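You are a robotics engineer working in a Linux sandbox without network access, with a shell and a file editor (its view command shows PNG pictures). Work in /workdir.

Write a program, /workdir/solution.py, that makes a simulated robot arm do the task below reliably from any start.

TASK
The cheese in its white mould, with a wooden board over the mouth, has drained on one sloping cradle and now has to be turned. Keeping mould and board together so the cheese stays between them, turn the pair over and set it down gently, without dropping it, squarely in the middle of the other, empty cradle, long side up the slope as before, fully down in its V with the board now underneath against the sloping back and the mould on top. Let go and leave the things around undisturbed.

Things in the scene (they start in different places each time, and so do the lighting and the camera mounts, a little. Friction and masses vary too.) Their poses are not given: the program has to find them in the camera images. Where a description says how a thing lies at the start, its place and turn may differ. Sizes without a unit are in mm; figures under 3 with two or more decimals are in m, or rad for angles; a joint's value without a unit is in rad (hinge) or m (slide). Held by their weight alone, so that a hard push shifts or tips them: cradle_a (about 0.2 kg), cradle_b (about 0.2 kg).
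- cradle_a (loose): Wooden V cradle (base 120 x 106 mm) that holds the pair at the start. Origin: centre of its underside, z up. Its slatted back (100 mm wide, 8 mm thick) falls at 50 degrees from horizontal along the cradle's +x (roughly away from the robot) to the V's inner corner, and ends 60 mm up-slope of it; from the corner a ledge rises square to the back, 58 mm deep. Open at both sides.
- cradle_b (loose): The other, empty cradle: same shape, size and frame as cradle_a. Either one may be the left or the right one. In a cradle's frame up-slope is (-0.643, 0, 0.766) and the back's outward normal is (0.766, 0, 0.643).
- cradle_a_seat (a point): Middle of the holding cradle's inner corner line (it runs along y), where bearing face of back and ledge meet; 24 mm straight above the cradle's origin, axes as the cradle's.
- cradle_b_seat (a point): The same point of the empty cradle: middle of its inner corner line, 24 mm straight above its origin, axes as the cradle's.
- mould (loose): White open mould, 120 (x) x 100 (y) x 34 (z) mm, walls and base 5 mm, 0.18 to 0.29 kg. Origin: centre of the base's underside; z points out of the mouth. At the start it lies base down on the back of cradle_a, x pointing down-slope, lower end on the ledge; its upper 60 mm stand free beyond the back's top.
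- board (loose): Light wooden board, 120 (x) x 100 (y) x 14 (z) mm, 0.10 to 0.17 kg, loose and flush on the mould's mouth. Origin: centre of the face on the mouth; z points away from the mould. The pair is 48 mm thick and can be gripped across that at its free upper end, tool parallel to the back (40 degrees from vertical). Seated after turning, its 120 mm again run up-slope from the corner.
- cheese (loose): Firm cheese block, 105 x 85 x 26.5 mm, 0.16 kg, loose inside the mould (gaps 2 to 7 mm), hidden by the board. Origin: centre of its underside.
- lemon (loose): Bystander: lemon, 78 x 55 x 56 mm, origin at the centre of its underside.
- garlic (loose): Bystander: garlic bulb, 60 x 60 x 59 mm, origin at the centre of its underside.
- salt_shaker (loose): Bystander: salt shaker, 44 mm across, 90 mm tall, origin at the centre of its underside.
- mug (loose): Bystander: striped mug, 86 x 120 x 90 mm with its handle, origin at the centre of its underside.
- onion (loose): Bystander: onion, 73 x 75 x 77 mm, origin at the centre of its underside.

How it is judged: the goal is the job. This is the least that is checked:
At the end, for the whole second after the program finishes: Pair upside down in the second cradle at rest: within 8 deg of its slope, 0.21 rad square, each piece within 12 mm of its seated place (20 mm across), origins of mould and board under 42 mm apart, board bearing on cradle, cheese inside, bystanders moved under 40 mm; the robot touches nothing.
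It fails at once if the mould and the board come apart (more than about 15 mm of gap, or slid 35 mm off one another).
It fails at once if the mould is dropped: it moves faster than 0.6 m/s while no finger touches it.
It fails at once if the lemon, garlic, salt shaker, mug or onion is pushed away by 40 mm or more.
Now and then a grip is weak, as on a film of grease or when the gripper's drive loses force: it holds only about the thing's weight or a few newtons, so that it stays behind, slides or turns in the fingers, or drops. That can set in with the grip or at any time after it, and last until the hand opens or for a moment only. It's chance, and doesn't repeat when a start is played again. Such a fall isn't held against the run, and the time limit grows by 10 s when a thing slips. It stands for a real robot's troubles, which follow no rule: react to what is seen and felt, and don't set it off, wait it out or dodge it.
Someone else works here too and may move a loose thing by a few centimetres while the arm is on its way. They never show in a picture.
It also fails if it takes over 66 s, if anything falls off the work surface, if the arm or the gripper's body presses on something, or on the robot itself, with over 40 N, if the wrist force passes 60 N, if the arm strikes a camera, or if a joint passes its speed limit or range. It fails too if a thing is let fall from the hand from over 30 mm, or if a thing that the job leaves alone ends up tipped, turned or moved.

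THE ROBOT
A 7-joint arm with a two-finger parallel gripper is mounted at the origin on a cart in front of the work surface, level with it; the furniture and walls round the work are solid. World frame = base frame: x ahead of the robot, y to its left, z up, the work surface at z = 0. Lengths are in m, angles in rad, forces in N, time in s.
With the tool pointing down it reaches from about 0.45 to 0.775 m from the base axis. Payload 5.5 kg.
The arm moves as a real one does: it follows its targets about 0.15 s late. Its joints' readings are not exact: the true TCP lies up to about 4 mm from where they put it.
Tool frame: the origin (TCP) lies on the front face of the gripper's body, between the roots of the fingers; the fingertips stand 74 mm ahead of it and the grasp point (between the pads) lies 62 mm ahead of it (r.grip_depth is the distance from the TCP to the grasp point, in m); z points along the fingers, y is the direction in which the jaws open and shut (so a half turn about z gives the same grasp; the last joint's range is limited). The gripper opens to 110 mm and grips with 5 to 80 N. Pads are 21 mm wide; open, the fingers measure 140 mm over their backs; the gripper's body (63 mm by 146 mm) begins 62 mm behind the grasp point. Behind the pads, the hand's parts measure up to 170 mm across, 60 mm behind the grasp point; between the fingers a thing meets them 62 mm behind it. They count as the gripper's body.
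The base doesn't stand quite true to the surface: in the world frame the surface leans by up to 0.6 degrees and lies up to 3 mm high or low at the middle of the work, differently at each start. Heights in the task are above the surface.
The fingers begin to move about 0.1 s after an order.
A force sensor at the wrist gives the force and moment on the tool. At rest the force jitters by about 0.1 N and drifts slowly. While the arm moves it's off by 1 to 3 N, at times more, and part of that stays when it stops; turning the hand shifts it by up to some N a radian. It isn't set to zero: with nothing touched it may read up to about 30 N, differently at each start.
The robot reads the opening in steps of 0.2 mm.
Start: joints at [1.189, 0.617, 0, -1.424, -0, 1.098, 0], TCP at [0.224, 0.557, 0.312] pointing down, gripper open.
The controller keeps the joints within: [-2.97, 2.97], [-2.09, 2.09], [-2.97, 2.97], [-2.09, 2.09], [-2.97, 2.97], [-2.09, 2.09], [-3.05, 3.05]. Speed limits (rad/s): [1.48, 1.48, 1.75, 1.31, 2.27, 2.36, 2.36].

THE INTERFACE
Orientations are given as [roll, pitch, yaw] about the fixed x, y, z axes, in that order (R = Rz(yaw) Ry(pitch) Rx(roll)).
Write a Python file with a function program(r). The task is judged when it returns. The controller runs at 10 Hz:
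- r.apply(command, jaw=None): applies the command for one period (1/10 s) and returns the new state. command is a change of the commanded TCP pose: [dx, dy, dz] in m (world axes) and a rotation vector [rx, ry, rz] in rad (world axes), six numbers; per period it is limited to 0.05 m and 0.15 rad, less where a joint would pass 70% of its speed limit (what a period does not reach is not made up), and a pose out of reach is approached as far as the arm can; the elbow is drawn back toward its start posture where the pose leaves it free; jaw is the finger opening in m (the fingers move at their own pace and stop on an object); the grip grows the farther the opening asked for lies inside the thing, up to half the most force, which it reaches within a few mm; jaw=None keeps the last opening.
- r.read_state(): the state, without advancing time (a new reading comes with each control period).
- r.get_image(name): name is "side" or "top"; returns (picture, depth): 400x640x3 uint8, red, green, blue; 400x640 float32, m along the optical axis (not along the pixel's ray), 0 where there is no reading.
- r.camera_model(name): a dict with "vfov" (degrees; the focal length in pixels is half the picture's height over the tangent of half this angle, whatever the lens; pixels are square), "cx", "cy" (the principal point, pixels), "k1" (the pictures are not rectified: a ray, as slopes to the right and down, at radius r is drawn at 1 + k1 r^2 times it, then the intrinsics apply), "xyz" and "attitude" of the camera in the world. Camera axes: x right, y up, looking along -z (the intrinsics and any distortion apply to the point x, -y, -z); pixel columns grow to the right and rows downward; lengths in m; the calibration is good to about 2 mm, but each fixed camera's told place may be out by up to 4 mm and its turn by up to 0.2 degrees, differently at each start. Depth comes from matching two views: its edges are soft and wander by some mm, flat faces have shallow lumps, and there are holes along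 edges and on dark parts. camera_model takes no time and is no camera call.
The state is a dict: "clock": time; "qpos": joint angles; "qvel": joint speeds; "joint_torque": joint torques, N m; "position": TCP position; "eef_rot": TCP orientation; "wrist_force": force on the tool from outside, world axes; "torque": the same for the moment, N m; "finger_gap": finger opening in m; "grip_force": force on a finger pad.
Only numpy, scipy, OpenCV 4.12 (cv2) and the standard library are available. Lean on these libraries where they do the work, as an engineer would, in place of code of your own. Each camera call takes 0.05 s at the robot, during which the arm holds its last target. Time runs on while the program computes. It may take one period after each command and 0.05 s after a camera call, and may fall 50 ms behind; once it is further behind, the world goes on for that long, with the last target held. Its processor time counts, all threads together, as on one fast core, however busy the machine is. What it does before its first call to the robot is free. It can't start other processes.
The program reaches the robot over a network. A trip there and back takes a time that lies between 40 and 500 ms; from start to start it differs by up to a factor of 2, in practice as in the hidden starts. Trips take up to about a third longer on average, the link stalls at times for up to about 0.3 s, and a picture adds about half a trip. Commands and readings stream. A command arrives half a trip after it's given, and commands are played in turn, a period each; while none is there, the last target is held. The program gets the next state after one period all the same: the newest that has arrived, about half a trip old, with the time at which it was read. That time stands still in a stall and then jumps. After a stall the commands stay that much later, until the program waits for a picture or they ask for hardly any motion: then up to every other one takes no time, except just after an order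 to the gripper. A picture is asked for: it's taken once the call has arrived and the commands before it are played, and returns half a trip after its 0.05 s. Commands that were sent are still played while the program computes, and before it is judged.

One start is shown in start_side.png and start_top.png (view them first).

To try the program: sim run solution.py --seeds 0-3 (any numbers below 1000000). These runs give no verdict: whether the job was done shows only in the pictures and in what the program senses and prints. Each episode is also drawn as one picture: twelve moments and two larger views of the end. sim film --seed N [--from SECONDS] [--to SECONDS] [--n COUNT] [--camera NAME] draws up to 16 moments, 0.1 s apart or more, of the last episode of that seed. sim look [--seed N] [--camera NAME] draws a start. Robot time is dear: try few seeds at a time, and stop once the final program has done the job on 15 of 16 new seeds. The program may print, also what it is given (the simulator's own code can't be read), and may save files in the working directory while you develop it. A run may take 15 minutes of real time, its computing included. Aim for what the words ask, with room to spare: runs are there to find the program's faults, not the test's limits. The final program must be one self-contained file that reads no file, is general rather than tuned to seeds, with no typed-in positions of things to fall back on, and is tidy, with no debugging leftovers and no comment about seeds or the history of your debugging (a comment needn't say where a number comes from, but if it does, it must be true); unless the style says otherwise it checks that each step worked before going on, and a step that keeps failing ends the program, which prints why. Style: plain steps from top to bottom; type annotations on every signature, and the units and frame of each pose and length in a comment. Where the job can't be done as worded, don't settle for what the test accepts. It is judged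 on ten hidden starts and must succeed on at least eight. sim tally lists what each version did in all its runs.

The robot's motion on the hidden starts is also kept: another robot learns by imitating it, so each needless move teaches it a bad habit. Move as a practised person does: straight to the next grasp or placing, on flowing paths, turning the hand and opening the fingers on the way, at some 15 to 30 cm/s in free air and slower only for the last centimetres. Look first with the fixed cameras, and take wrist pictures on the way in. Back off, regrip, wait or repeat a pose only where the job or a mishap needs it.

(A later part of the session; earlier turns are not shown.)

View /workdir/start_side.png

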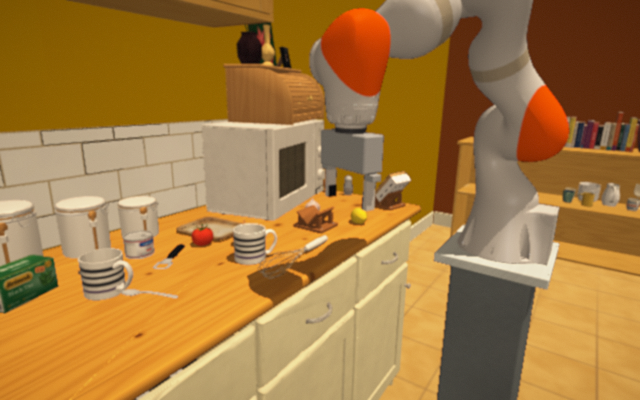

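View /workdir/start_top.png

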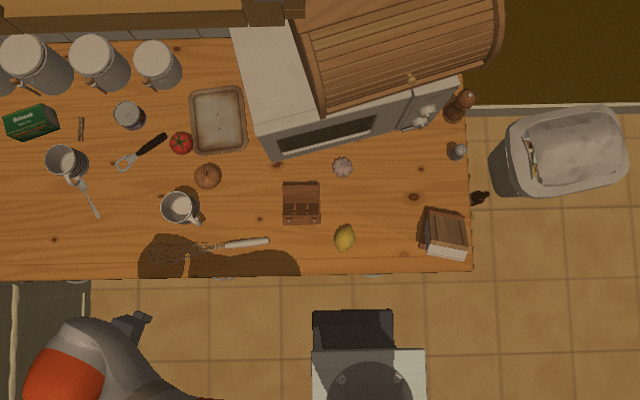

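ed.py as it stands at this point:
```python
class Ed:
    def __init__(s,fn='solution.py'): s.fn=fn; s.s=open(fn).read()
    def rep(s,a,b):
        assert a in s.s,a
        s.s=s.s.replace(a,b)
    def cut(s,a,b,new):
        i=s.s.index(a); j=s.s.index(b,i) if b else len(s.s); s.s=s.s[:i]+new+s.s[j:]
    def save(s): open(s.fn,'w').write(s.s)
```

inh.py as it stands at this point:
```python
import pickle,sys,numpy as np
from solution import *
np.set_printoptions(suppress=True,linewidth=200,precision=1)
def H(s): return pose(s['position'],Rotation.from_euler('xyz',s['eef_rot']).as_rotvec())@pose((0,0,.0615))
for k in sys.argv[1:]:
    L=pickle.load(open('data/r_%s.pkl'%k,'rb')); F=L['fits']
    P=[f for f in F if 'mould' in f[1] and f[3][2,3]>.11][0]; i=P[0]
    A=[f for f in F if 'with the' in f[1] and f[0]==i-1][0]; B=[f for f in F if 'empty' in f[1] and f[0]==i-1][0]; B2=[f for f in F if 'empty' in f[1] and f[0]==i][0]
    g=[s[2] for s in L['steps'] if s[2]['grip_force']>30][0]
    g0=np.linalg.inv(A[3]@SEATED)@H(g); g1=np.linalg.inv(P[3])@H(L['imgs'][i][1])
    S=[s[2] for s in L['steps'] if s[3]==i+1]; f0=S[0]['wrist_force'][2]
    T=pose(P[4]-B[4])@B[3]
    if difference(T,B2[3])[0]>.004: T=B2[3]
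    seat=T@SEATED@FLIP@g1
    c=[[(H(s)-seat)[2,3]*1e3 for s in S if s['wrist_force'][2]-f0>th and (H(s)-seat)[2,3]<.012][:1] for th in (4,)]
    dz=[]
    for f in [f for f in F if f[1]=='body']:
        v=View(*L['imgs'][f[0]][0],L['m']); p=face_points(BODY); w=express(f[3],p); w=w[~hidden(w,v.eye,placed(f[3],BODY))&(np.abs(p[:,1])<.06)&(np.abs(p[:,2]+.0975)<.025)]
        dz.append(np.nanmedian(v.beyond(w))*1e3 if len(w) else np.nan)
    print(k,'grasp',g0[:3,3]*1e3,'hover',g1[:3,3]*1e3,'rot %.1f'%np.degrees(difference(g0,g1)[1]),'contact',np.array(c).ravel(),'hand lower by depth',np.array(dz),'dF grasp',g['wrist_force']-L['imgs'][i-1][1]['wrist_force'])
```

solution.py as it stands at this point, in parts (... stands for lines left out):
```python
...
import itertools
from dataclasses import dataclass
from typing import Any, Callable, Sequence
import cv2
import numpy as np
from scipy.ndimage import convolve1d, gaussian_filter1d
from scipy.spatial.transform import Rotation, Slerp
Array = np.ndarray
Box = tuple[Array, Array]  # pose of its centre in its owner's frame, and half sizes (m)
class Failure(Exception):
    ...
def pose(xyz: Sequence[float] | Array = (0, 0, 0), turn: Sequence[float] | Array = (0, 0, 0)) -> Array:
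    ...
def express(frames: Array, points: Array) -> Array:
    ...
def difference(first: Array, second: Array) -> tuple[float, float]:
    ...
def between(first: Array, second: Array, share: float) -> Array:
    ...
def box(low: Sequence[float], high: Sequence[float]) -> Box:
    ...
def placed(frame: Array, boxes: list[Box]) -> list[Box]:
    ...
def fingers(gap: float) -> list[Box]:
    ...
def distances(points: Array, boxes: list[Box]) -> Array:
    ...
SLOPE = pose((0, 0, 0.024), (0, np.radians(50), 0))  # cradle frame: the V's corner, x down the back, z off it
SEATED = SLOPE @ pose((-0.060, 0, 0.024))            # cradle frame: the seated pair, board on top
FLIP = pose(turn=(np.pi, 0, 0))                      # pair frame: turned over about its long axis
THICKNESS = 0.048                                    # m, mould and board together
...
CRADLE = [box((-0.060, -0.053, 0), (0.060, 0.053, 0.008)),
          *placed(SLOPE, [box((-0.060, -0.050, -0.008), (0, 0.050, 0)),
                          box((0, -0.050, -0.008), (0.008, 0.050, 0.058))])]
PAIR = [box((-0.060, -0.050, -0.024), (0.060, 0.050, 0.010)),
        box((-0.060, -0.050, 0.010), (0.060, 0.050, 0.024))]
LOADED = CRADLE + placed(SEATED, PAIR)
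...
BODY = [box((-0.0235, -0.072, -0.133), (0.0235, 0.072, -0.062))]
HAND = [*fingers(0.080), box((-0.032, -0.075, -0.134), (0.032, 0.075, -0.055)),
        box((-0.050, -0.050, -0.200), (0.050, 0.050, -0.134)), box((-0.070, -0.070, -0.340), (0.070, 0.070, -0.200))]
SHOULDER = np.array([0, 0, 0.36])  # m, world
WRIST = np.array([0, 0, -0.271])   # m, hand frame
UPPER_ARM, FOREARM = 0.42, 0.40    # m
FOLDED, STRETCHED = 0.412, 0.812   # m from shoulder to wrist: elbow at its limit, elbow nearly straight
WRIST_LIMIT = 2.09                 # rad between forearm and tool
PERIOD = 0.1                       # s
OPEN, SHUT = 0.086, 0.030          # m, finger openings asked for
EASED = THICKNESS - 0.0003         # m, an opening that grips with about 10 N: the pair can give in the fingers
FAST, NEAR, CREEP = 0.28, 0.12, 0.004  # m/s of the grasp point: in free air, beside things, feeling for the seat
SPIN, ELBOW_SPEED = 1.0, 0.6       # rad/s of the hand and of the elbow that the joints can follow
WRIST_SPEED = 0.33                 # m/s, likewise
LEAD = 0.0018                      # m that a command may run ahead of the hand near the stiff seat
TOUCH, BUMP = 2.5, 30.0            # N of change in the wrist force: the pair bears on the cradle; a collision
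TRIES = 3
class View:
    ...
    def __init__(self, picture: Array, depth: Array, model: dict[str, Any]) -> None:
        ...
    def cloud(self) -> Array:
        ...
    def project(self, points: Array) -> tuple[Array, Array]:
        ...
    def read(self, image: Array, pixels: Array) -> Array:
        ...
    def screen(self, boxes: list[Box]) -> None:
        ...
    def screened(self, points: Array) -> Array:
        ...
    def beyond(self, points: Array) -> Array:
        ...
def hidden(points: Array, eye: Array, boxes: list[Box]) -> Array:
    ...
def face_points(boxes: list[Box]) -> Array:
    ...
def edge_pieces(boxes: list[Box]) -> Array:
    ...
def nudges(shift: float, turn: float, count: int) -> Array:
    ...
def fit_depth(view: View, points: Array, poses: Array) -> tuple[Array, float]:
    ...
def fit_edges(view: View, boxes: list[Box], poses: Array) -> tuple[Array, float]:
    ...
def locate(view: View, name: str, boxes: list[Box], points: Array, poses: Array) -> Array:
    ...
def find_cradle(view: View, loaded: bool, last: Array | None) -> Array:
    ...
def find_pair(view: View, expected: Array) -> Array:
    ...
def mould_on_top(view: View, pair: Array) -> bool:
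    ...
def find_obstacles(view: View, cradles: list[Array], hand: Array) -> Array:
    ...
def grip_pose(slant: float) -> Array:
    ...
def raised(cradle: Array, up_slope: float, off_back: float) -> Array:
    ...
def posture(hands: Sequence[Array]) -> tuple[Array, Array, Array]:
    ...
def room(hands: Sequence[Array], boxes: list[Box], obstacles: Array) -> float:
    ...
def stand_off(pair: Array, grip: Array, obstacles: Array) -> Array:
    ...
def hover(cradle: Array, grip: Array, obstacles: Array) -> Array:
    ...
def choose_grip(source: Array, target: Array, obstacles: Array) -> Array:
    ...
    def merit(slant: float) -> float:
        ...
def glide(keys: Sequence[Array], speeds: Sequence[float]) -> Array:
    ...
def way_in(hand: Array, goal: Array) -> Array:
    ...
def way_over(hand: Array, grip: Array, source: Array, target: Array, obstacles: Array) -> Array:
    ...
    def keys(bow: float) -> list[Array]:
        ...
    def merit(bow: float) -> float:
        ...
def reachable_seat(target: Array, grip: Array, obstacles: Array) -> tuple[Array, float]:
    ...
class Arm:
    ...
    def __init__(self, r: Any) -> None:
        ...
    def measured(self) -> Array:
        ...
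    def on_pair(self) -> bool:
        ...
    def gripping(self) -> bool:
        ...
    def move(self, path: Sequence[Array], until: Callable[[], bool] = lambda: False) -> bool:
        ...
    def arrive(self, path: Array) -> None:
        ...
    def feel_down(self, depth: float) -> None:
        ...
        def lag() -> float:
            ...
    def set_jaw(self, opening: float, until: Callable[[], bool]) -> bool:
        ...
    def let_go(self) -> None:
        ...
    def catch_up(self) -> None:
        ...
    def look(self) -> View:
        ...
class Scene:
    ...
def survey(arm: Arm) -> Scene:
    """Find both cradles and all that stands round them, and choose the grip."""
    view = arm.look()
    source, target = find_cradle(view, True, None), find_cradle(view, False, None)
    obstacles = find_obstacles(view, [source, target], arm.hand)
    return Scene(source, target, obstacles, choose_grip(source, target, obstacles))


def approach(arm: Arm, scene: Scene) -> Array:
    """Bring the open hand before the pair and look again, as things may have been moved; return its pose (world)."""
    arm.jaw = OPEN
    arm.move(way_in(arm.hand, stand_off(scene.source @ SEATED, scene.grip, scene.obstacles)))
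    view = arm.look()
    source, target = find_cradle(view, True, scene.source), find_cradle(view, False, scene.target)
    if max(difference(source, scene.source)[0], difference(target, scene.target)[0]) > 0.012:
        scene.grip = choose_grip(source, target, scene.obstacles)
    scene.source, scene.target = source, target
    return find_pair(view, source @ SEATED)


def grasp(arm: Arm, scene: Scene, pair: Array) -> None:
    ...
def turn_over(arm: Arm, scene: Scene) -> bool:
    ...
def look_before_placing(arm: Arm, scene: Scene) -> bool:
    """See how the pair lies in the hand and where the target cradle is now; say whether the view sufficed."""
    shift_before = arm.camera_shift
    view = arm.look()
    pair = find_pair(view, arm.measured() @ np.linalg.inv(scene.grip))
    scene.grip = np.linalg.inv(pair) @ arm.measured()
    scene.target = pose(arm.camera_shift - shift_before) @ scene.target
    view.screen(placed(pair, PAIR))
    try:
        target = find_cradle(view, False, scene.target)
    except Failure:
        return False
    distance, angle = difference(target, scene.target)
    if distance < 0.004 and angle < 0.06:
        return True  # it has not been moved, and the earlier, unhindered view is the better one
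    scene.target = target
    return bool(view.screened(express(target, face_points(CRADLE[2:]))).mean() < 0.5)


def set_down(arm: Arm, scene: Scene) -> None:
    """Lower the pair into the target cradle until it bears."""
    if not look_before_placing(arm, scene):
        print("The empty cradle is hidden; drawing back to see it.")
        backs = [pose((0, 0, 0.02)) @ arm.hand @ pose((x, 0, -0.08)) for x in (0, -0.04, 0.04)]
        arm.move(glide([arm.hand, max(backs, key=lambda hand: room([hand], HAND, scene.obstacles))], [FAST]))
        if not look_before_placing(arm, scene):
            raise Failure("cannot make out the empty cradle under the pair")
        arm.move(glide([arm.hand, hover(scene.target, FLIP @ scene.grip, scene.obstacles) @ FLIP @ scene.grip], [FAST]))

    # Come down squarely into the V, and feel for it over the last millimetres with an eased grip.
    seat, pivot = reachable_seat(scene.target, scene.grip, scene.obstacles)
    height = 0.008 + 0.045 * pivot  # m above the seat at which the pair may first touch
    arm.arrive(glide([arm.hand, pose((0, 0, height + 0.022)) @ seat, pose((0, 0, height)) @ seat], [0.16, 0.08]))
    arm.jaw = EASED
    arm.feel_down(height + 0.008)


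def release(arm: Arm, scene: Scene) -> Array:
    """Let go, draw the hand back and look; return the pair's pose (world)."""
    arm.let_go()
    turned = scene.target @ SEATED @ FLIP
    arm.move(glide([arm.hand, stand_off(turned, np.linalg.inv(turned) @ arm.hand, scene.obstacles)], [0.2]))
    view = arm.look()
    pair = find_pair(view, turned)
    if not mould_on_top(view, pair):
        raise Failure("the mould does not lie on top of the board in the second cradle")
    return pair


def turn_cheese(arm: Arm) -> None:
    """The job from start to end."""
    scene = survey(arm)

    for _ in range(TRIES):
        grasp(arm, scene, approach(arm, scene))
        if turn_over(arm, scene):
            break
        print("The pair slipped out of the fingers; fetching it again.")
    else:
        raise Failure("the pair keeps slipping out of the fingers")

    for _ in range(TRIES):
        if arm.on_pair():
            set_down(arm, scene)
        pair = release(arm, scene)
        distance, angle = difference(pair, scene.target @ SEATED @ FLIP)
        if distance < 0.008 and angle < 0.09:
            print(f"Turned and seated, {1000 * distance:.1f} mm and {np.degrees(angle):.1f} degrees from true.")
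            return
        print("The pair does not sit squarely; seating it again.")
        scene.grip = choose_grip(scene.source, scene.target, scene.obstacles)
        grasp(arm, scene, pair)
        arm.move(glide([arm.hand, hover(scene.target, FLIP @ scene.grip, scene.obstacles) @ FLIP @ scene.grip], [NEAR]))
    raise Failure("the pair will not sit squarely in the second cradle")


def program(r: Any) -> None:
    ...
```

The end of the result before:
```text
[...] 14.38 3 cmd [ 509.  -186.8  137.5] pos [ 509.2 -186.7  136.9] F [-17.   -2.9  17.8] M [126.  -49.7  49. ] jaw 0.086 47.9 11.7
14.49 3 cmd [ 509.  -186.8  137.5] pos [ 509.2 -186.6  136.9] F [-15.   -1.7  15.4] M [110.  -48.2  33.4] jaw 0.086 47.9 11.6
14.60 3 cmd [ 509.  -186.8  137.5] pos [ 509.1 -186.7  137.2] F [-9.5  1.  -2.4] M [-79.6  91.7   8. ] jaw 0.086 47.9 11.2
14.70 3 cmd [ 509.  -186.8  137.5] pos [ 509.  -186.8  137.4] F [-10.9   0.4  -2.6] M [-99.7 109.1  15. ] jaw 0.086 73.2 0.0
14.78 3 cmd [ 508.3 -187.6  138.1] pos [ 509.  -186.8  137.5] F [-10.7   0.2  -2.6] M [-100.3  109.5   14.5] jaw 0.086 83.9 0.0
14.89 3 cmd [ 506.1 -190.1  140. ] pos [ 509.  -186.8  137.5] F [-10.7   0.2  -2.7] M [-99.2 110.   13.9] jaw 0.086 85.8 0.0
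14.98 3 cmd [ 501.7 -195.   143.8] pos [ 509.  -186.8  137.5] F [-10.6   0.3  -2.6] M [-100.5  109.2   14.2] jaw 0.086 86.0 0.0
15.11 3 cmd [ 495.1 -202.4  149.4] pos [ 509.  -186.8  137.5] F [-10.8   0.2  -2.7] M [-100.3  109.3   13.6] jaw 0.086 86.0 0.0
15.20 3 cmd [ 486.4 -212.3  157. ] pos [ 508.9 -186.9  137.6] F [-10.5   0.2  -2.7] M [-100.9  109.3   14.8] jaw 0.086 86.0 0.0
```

```bash
cd /workdir; python3 - <<'E'
from ed import Ed
e=Ed()
e.rep("def approach(",'''def look_again(arm: Arm, scene: Scene) -> View:
    """Take a picture, and keep the scene in step with the camera's new alignment."""
    before = arm.camera_shift
    view = arm.look()
    shift = pose(arm.camera_shift - before)
    scene.source, scene.target = shift @ scene.source, shift @ scene.target
    return view


def check_target(view: View, scene: Scene, pair: Array) -> bool:
    """Note whether the target cradle, partly under the pair (pose, world), has moved; say whether its pose is sure."""
    view.screen(placed(pair, PAIR))
    try:
        target = find_cradle(view, False, scene.target)
    except Failure:
        return False
    distance, angle = difference(target, scene.target)
    if distance < 0.004 and angle < 0.06:
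        return True  # it has not moved, and the earlier, unhindered view is the better one
    scene.target = target
    return bool(view.screened(express(target, face_points(CRADLE[2:]))).mean() < 0.5)  # half the ledge shows


def approach(''')
e.rep("""    view = arm.look()
    source, target = find_cradle(view, True, scene""","""    view = look_again(arm, scene)
    source, target = find_cradle(view, True, scene""")
e.cut("    shift_before = arm","\n\ndef set_down","""    view = look_again(arm, scene)
    pair = find_pair(view, arm.measured() @ np.linalg.inv(scene.grip))
    scene.grip = np.linalg.inv(pair) @ arm.measured()
    return check_target(view, scene, pair)
""")
e.rep("""    view = arm.look()
    pair = find_pair(view, turned)""","""    view = look_again(arm, scene)
    pair = find_pair(view, turned)""")
e.rep("""second cradle")
    return pair""","""second cradle")
    check_target(view, scene, pair)
    return pair""")
e.rep("height = 0.008 +","height = 0.010 +"); e.rep("height + 0.022","height + 0.020")
e.save()
e=Ed('inh.py'); e.rep("    print(k,","""    v=View(*L['imgs'][i][0],L['m']); v.eye=P[4]; v.mask=P[5]; p=face_points(PAIR); w=express(P[3],p); w=w[~hidden(w,v.eye,placed(P[3],PAIR))&(np.abs(p[:,1])<.04)&(np.abs(p[:,0])<.05)]; dz=dz[1:3]+[np.nanmedian(v.beyond(w))*1e3]
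    print(k,"""); e.save()
E
cat solution.py wrap.txt > dev.py; sim run dev.py --seeds 6-13 > o1.txt; grep -v -e 't0\.' -e drawn -e printed o1.txt; python3 inh.py $(grep ' id ' o1.txt | awk '{print $2}') 444288 457779 428330 432336 456214 422131
```

```text
seed 6: ran (17.54 s, 0.67 s of it while the program computed)
  peaks (forces smoothed over 0.04 s; joint_speed as a share of its limit): {'wrist_N': 12.84, 'joint_speed': 0.45}
    id 440614
    t3.5 cradle with th [584.9 186.2   0. ] yaw -4.1 d0.28 e2.33 cam [ 2. -1.] 2.88
    t3.5 empty cradle [ 645.8 -183.4    0. ] yaw -7.1 d0.33 e2.10 cam [ 2. -1.] 2.88
    t3.6 mould and boar [564.9 187.7  85.3] yaw -4.1 d0.33 e2.49 cam [ 2. -1.] 2.88
    t10.0 mould and boar [ 584.9 -175.8  152.6] yaw -6.3 d0.42 e2.23 cam [-2.5  0. ] 2.74
    t10.0 empty cradle [ 641.2 -182.6    0. ] yaw -6.6 d0.52 e2.17 cam [-2.5  0. ] 2.74
    t16.1 mould and boar [ 621.7 -183.6   84.4] yaw -7.4 d0.22 e2.37 cam [-3.5 -0.5] 2.51
    t16.1 empty cradle [ 641.3 -182.6    0. ] yaw -7.1 d0.64 e2.09 cam [-3.5 -0.5] 2.51
    Turned and seated, 3.6 mm and 0.3 degrees from true.
seed 7: ran (17.82 s, 0.5 s of it while the program computed)
  peaks (forces smoothed over 0.04 s; joint_speed as a share of its limit): {'wrist_N': 7.72, 'joint_speed': 0.48}
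    id 441639
    t5.2 cradle with th [480.7 -66.8   0. ] yaw -9.9 d0.27 e2.00 cam [-1.5  1. ] 2.88
    t5.3 empty cradle [631.2 328.9   0. ] yaw 12.8 d0.34 e2.12 cam [-1.5  1. ] 2.88
    t5.3 mould and boar [460.6 -62.9  85.8] yaw -9.9 d0.29 e2.26 cam [-1.5  1. ] 2.88
    t12.5 mould and boar [575.3 318.3 147.1] yaw 13.0 d0.46 e2.93 cam [0.5 0. ] 2.67
    t12.5 empty cradle [633.8 328.1   0. ] yaw 12.8 d0.52 e2.08 cam [0.5 0. ] 2.67
    t16.3 mould and boar [614.6 327.4  83.1] yaw 12.5 d0.29 e2.69 cam [0.  1.5] 2.72
    t16.4 empty cradle [635.8 328.3   0. ] yaw 10.5 d0.62 e1.96 cam [0.  1.5] 2.72
    Turned and seated, 3.7 mm and 0.4 degrees from true.
seed 8: ran (19.73 s, 0.6 s of it while the program computed)
  peaks (forces smoothed over 0.04 s; joint_speed as a share of its limit): {'wrist_N': 12.5, 'joint_speed': 0.45}; upsets: ['cradle_b was moved 16 mm at 9.6 s']
    id 425667
    t3.4 cradle with th [570.7 241.5   0. ] yaw 5.5 d0.25 e2.15 cam [ 3.  -1.5] 2.73
    t3.5 empty cradle [ 616.6 -131.2    0. ] yaw -5.3 d0.32 e2.19 cam [ 3.  -1.5] 2.73
    t3.5 mould and boar [550.5 239.3  85.6] yaw 5.0 d0.31 e2.39 cam [ 3.  -1.5] 2.73
    t10.3 mould and boar [ 558.3 -126.3  149.3] yaw -5.0 d0.41 e2.68 cam [ 0.  -0.5] 2.78
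    t10.3 empty cradle [ 622.5 -117.3    0. ] yaw -4.7 d0.47 e2.17 cam [ 0.  -0.5] 2.78
    t18.2 mould and boar [ 602.2 -119.2   85.3] yaw -4.9 d0.24 e2.53 cam [-0.5 -2. ] 2.78
    t18.2 empty cradle [ 621.7 -118.6    0. ] yaw -4.2 d0.65 e2.05 cam [-0.5 -2. ] 2.78
    Turned and seated, 2.0 mm and 0.3 degrees from true.
seed 9: ran (49.28 s, 0.94 s of it while the program computed)
  peaks (forces smoothed over 0.04 s; joint_speed as a share of its limit): {'wrist_N': 16.55, 'joint_speed': 0.46}; upsets: ['cradle_b was moved 22 mm at 11.8 s']
    id 427678
    t5.6 cradle with th [ 626.1 -129.2    0. ] yaw -8.7 d0.23 e2.03 cam [-4.5 -0.5] 2.68
    t5.6 empty cradle [494.  124.7   0. ] yaw 16.5 d0.30 e2.42 cam [-4.5 -0.5] 2.68
    t5.7 mould and boar [ 607.3 -126.2   84.1] yaw -8.7 d0.26 e2.28 cam [-4.5 -0.5] 2.68
    t12.8 mould and boar [438.2 109.5 148.6] yaw 16.7 d0.46 e3.51 cam [-6. -3.] 2.86
    t12.8 empty cradle [473.9 110.9   0. ] yaw 17.0 d0.58 e2.12 cam [-6. -3.] 2.86
    The empty cradle is hidden; drawing back to see it.
    t14.4 mould and boar [398.9 174.4 191.4] yaw 16.7 d0.44 e3.71 cam [-6.  0.] 2.91
    t14.4 empty cradle [473.5 113.8   0. ] yaw 16.6 d0.37 e2.32 cam [-6.  0.] 2.91
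    t21.9 mould and boar [452.3 111.5  86.8] yaw 17.4 d0.23 e3.33 cam [-5.5 -0.5] 2.96
    t21.9 empty cradle [468.4 125.5   0. ] yaw 11.9 d0.64 e1.83 cam [-5.5 -0.5] 2.96
    The pair does not sit squarely; seating it again.
    t25.7 mould and boar [415.5 110.9 145.1] yaw 11.5 d0.41 e3.82 cam [-5.  -2.5] 2.85
    t25.7 empty cradle [474.2 111.    0. ] yaw 17.7 d0.49 e2.49 cam [-5.  -2.5] 2.85
    t32.6 mould and boar [452.4 107.   87.6] yaw 17.7 d0.24 e3.23 cam [-5.5 -0.5] 2.97
    t32.7 empty cradle [466.5 119.6   0. ] yaw 10.2 d0.64 e1.83 cam [-5.5 -0.5] 2.97
    The pair does not sit squarely; seating it again.
    t36.2 mould and boar [413.4 107.  144.6] yaw 10.4 d0.43 e3.81 cam [-5.  -2.5] 2.82
    t36.4 empty cradle [473.6 109.6   0. ] yaw 19.0 d0.48 e2.43 cam [-5.  -2.5] 2.82
    t43.5 mould and boar [451.7 105.5  87.6] yaw 19.1 d0.25 e3.19 cam [-5.5 -0.5] 2.97
    t43.6 empty cradle [466.6 112.3   0. ] yaw 59.2 d0.65 e1.35 cam [-5.5 -0.5] 2.97
    The pair does not sit squarely; seating it again.
    Stopped: the pair will not sit squarely in the second cradle.
seed 10: ran (31.91 s, 0.72 s of it while the program computed)
  peaks (forces smoothed over 0.04 s; joint_speed as a share of its limit): {'wrist_N': 17.85, 'joint_speed': 0.48}
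    id 443965
    t3.4 cradle with th [617.6 209.7   0. ] yaw -1.2 d0.33 e2.28 cam [ 1.5 -3. ] 3.02
    t3.4 empty cradle [ 673.5 -213.1    0. ] yaw 13.6 d0.34 e1.84 cam [ 1.5 -3. ] 3.02
    t3.4 mould and boar [597.4 210.5  85.4] yaw -1.1 d0.34 e2.69 cam [ 1.5 -3. ] 3.02
    t9.9 mould and boar [ 616.1 -226.3  149.9] yaw 14.0 d0.43 e2.30 cam [-0.5 -4. ] 2.75
    t10.0 empty cradle [ 671.6 -215.1    0. ] yaw 14.5 d0.49 e1.74 cam [-0.5 -4. ] 2.75
    t16.6 mould and boar [ 652.4 -221.6   85.6] yaw 14.1 d0.22 e2.39 cam [ 0.  -4.5] 2.49
    t16.7 empty cradle [ 674.3 -203.4    0. ] yaw 3.9 d0.63 e1.64 cam [ 0.  -4.5] 2.49
    The pair does not sit squarely; seating it again.
    t21.2 mould and boar [ 620.5 -206.2  143.7] yaw 4.1 d0.46 e2.38 cam [-0.5 -2.5] 2.64
    t21.3 empty cradle [ 674.1 -212.9    0. ] yaw 14.3 d0.55 e1.86 cam [-0.5 -2.5] 2.64
    The empty cradle is hidden; drawing back to see it.
    t22.7 mould and boar [ 573.  -237.4  222.7] yaw 3.6 d0.44 e2.38 cam [-2.5 -5. ] 2.52
    t22.7 empty cradle [ 672.1 -215.4    0. ] yaw 13.9 d0.37 e1.86 cam [-2.5 -5. ] 2.52
    t30.4 mould and boar [ 652.  -222.2   86.5] yaw 14.7 d0.22 e2.42 cam [-1.5 -5. ] 2.52
    t30.5 empty cradle [ 670.3 -215.8    0. ] yaw 14.1 d0.64 e1.79 cam [-1.5 -5. ] 2.52
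    Turned and seated, 2.7 mm and 0.6 degrees from true.
seed 11: ran (19.65 s, 0.53 s of it while the program computed)
  peaks (forces smoothed over 0.04 s; joint_speed as a share of its limit): {'wrist_N': 14.21, 'joint_speed': 0.46}
    id 418500
    t3.2 cradle with th [453.3 148.8   0. ] yaw 0.2 d0.29 e2.45 cam [ 7.  -1.5] 3.11
    t3.3 empty cradle [ 524.6 -115.9    0. ] yaw -15.1 d0.27 e1.79 cam [ 7.  -1.5] 3.11
    t3.4 mould and boar [432.8 148.9  85.7] yaw 0.1 d0.27 e2.88 cam [ 7.  -1.5] 3.11
    t10.4 mould and boar [ 470.1 -102.1  146.6] yaw -14.4 d0.40 e2.88 cam [ 4.  -0.5] 2.84
    t10.4 empty cradle [ 521.7 -114.7    0. ] yaw -14.6 d0.52 e1.86 cam [ 4.  -0.5] 2.84
    t18.1 mould and boar [ 501.3 -112.7   85.4] yaw -15.3 d0.24 e2.97 cam [ 3.  -2.5] 3.14
    t18.2 empty cradle [ 521.1 -116.1    0. ] yaw -16.3 d0.63 e2.03 cam [ 3.  -2.5] 3.14
    Turned and seated, 1.1 mm and 0.4 degrees from true.
seed 12: ran (18.85 s, 0.61 s of it while the program computed)
  peaks (forces smoothed over 0.04 s; joint_speed as a share of its limit): {'wrist_N': 8.86, 'joint_speed': 0.46}
    id 418211
    t5.3 cradle with th [ 632.2 -158.1    0. ] yaw -8.1 d0.23 e1.96 cam [ 1.5 -2.5] 2.66
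    t5.3 empty cradle [562. 242.   0.] yaw -15.7 d0.31 e2.16 cam [ 1.5 -2.5] 2.66
    t5.4 mould and boar [ 612.1 -154.9   85.6] yaw -8.2 d0.30 e2.30 cam [ 1.5 -2.5] 2.66
    t11.8 mould and boar [506.7 259.2 148.7] yaw -16.0 d0.49 e3.28 cam [-0.5 -1.5] 2.74
    t11.9 empty cradle [560.  243.7   0. ] yaw -15.9 d0.52 e2.35 cam [-0.5 -1.5] 2.74
    t17.3 mould and boar [539.8 251.1  87. ] yaw -15.7 d0.32 e3.00 cam [ 0.5 -0.5] 2.95
    t17.4 empty cradle [558.7 242.9   0. ] yaw -17.9 d0.62 e2.22 cam [ 0.5 -0.5] 2.95
    Turned and seated, 2.9 mm and 0.0 degrees from true.
seed 13: ran (40.71 s, 1.18 s of it while the program computed)
  peaks (forces smoothed over 0.04 s; joint_speed as a share of its limit): {'wrist_N': 14.06, 'joint_speed': 0.47}; upsets: ['cradle_b was moved 32 mm at 2.8 s']
    id 453740
    t4.9 cradle with th [510.9 -58.9   0. ] yaw -2.3 d0.26 e2.08 cam [-1.  0.] 3.12
    t4.9 empty cradle [548.3 142.    0. ] yaw -20.3 d0.33 e1.97 cam [-1.  0.] 3.12
    t5.0 mould and boar [490.7 -58.3  85.4] yaw -2.3 d0.28 e2.37 cam [-1.  0.] 3.12
    t11.2 mould and boar [494.4 162.6 148.5] yaw -20.3 d0.49 e3.52 cam [-2.  -0.5] 2.90
    t11.3 empty cradle [546.6 139.4   0. ] yaw -17.6 d0.51 e2.07 cam [-2.  -0.5] 2.90
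    t16.8 mould and boar [530.8 151.6  84. ] yaw -20.2 d0.33 e3.64 cam [-0.5  1.5] 3.04
    t16.8 empty cradle [546.3 137.3   0. ] yaw -15.9 d0.64 e1.66 cam [-0.5  1.5] 3.04
    The pair does not sit squarely; seating it again.
    t20.6 mould and boar [489.5 149.7 148.9] yaw -15.7 d0.47 e3.89 cam [-2. -2.] 2.97
    t20.6 empty cradle [547.6 140.8   0. ] yaw -20.1 d0.47 e2.17 cam [-2. -2.] 2.97
    t26.7 mould and boar [529.  150.8  86.3] yaw -20.2 d0.32 e3.62 cam [-0.5  1.5] 3.06
    t26.8 empty cradle [545.5 136.1   0. ] yaw -13.3 d0.65 e1.75 cam [-0.5  1.5] 3.06
    The pair does not sit squarely; seating it again.
    t30.3 mould and boar [489.4 146.1 147.5] yaw -13.1 d0.49 e3.91 cam [-2.  -2.5] 2.95
    t30.4 empty cradle [547.3 140.5   0. ] yaw -20.6 d0.48 e2.18 cam [-2.  -2.5] 2.95
    t35.9 mould and boar [529.7 150.9  85.4] yaw -20.6 d0.32 e3.66 cam [0.  1.5] 3.07
    t35.9 empty cradle [546.1 136.1   0. ] yaw -14.7 d0.65 e1.75 cam [0.  1.5] 3.07
    The pair does not sit squarely; seating it again.
    Stopped: the pair will not sit squarely in the second cradle.
8 run
440614 grasp [-27.8   6.    3.9] hover [-20.2   5.4   0. ] rot 1.1 contact [3.9] hand lower by depth [-0.4  0.7 -2. ] dF grasp [-1.1  0.3 -1.9]
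441639 grasp [-28.4  -6.8   3.9] hover [-27.1  -5.1   0. ] rot 0.5 contact [10.2] hand lower by depth [-8.   4.5  6.3] dF grasp [-0.8 -0.2 -6.1]
425667 grasp [-28.1   6.2   3.9] hover [-24.4   5.3   0. ] rot 1.1 contact [1.] hand lower by depth [-2.1 -2.5  0.1] dF grasp [-1.2 -0.4 -4.2]
427678 grasp [-26.1  -7.3   3.8] hover [-25.1  -6.3   0. ] rot 0.4 contact [] hand lower by depth [-3.5 -0.9 -3.9] dF grasp [-0.2  0.2 -4.3]
443965 grasp [-28.    6.3   3.9] hover [-23.7   6.    0. ] rot 0.1 contact [0.8] hand lower by depth [-0.5 -5.1  4.2] dF grasp [-0.1 -0.3 -2.3]
418500 grasp [-28.3   7.2   3.9] hover [-28.    5.6   0. ] rot 1.0 contact [-1.1] hand lower by depth [-7.1 -6.7 -2.4] dF grasp [ 1.3  0.5 -4.6]
418211 grasp [-28.3  -5.7   3.9] hover [-25.2  -4.    0. ] rot 0.1 contact [5.1] hand lower by depth [-1.1 -6.7  4.7] dF grasp [ 3.  -1.8 -3.9]
453740 grasp [-28.   -6.8   3.8] hover [-25.4  -5.8  -0. ] rot 0.2 contact [6.4] hand lower by depth [-9.   1.   1.2] dF grasp [14.5  1.5 -2.7]
Traceback (most recent call last):
  File "/workdir/inh.py", line 20, in <module>
    v=View(*L['imgs'][i][0],L['m']); v.eye=P[4]; v.mask=P[5]; p=face_points(PAIR); w=express(P[3],p); w=w[~hidden(w,v.eye,placed(P[3],PAIR))&(np.abs(p[:,1])<.04)&(np.abs(p[:,0])<.05)]; dz=dz[1:3]+[np.nanmedian(v.beyond(w))*1e3]
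                                                                                                                                                                                                                  ~~~~~~~~^^^
  File "/workdir/solution.py", line 176, in beyond
    return np.where((seen > 0) & (self.read(self.mask, pixels) == 0), seen - depths, np.nan)
                                  ~~~~~~~~~^^^^^^^^^^^^^^^^^^^
  File "/workdir/solution.py", line 158, in read
    return image[index[..., 1].clip(0, image.shape[0] - 1), index[..., 0].clip(0, image.shape[1] - 1)]
                                       ^^^^^^^^^^^
AttributeError: 'list' object has no attribute 'shape'
```

```bash
cd /workdir; cat > an.py <<'E'
import pickle,sys,numpy as np
from solution import *
np.set_printoptions(suppress=True,linewidth=200,precision=1)
def H(s): return pose(s['position'],Rotation.from_euler('xyz',s['eef_rot']).as_rotvec())@pose((0,0,.0615))
up={'432336':2.9,'453740':2.8,'428330':9.5,'425667':9.6,'427678':11.8}
for k in sys.argv[1:]:
    L=pickle.load(open('data/r_%s.pkl'%k,'rb')); F=L['fits']
    v0=View(*L['imgs'][0][0],L['m']); A=find_cradle(v0,True,None); B=find_cradle(v0,False,None)
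    try:
        A1=find_cradle(View(*L['imgs'][-1][0],L['m']),False,A); d=difference(A,A1); print(k,'source shift %.1f mm %.1f deg'%(d[0]*1e3,np.degrees(d[1])),end=' ')
    except Failure as f: print(k,f,end=' ')
    if k in up:
        for dt in (-.1,0,.1):
            s=min((s[2] for s in L['steps']),key=lambda s:abs(s['clock']-up[k]-dt)); o=(H(s)[:3,3]-B[:3,3])*1e3
            print('| %.2f'%s['clock'],o,int(np.linalg.norm(o)),int(np.linalg.norm(o[:2])),end='')
    print()
E
python3 an.py $(grep ' id ' o1.txt | awk '{print $2}') 428330 432336 456214 422131
```

View /workdir/pics/film_46_7.png

```text
440614 source shift 1.0 mm 0.3 deg 
441639 source shift 4.0 mm 0.2 deg 
425667 source shift 1.4 mm 0.2 deg | 9.47 [-75.5  43.4 190.8] 209 87| 9.55 [-74.7  34.3 186.7] 204 82| 9.65 [-73.8  24.  181.7] 197 77
427678 source shift 3.4 mm 0.3 deg | 11.72 [-51.5 -54.4 199.4] 213 74| 11.80 [-55.  -48.9 196.1] 209 73| 11.92 [-60.  -41.3 191. ] 204 72
443965 source shift 1.6 mm 1.5 deg 
418500 source shift 3.5 mm 0.2 deg 
418211 source shift 2.8 mm 0.5 deg 
453740 source shift 3.3 mm 0.3 deg | 2.73 [-160.7   70.7  231.3] 290 175| 2.83 [-151.2   48.4  230.7] 280 158| 2.92 [-144.3   25.   230.2] 272 146
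428330 source shift 0.9 mm 1.9 deg | 9.45 [-80.5   5.3 194.9] 210 80| 9.49 [-79.6   1.6 192.7] 208 79| 9.62 [-76.5  -9.2 185.6] 200 77
432336 source shift 4.2 mm 0.0 deg | 2.75 [-181.3  156.3  232.3] 333 239| 2.88 [-166.9  128.7  231.2] 312 210| 2.97 [-160.1  110.4  230.7] 301 194
456214 source shift 1.2 mm 0.2 deg 
422131 source shift 2.9 mm 0.9 deg
```

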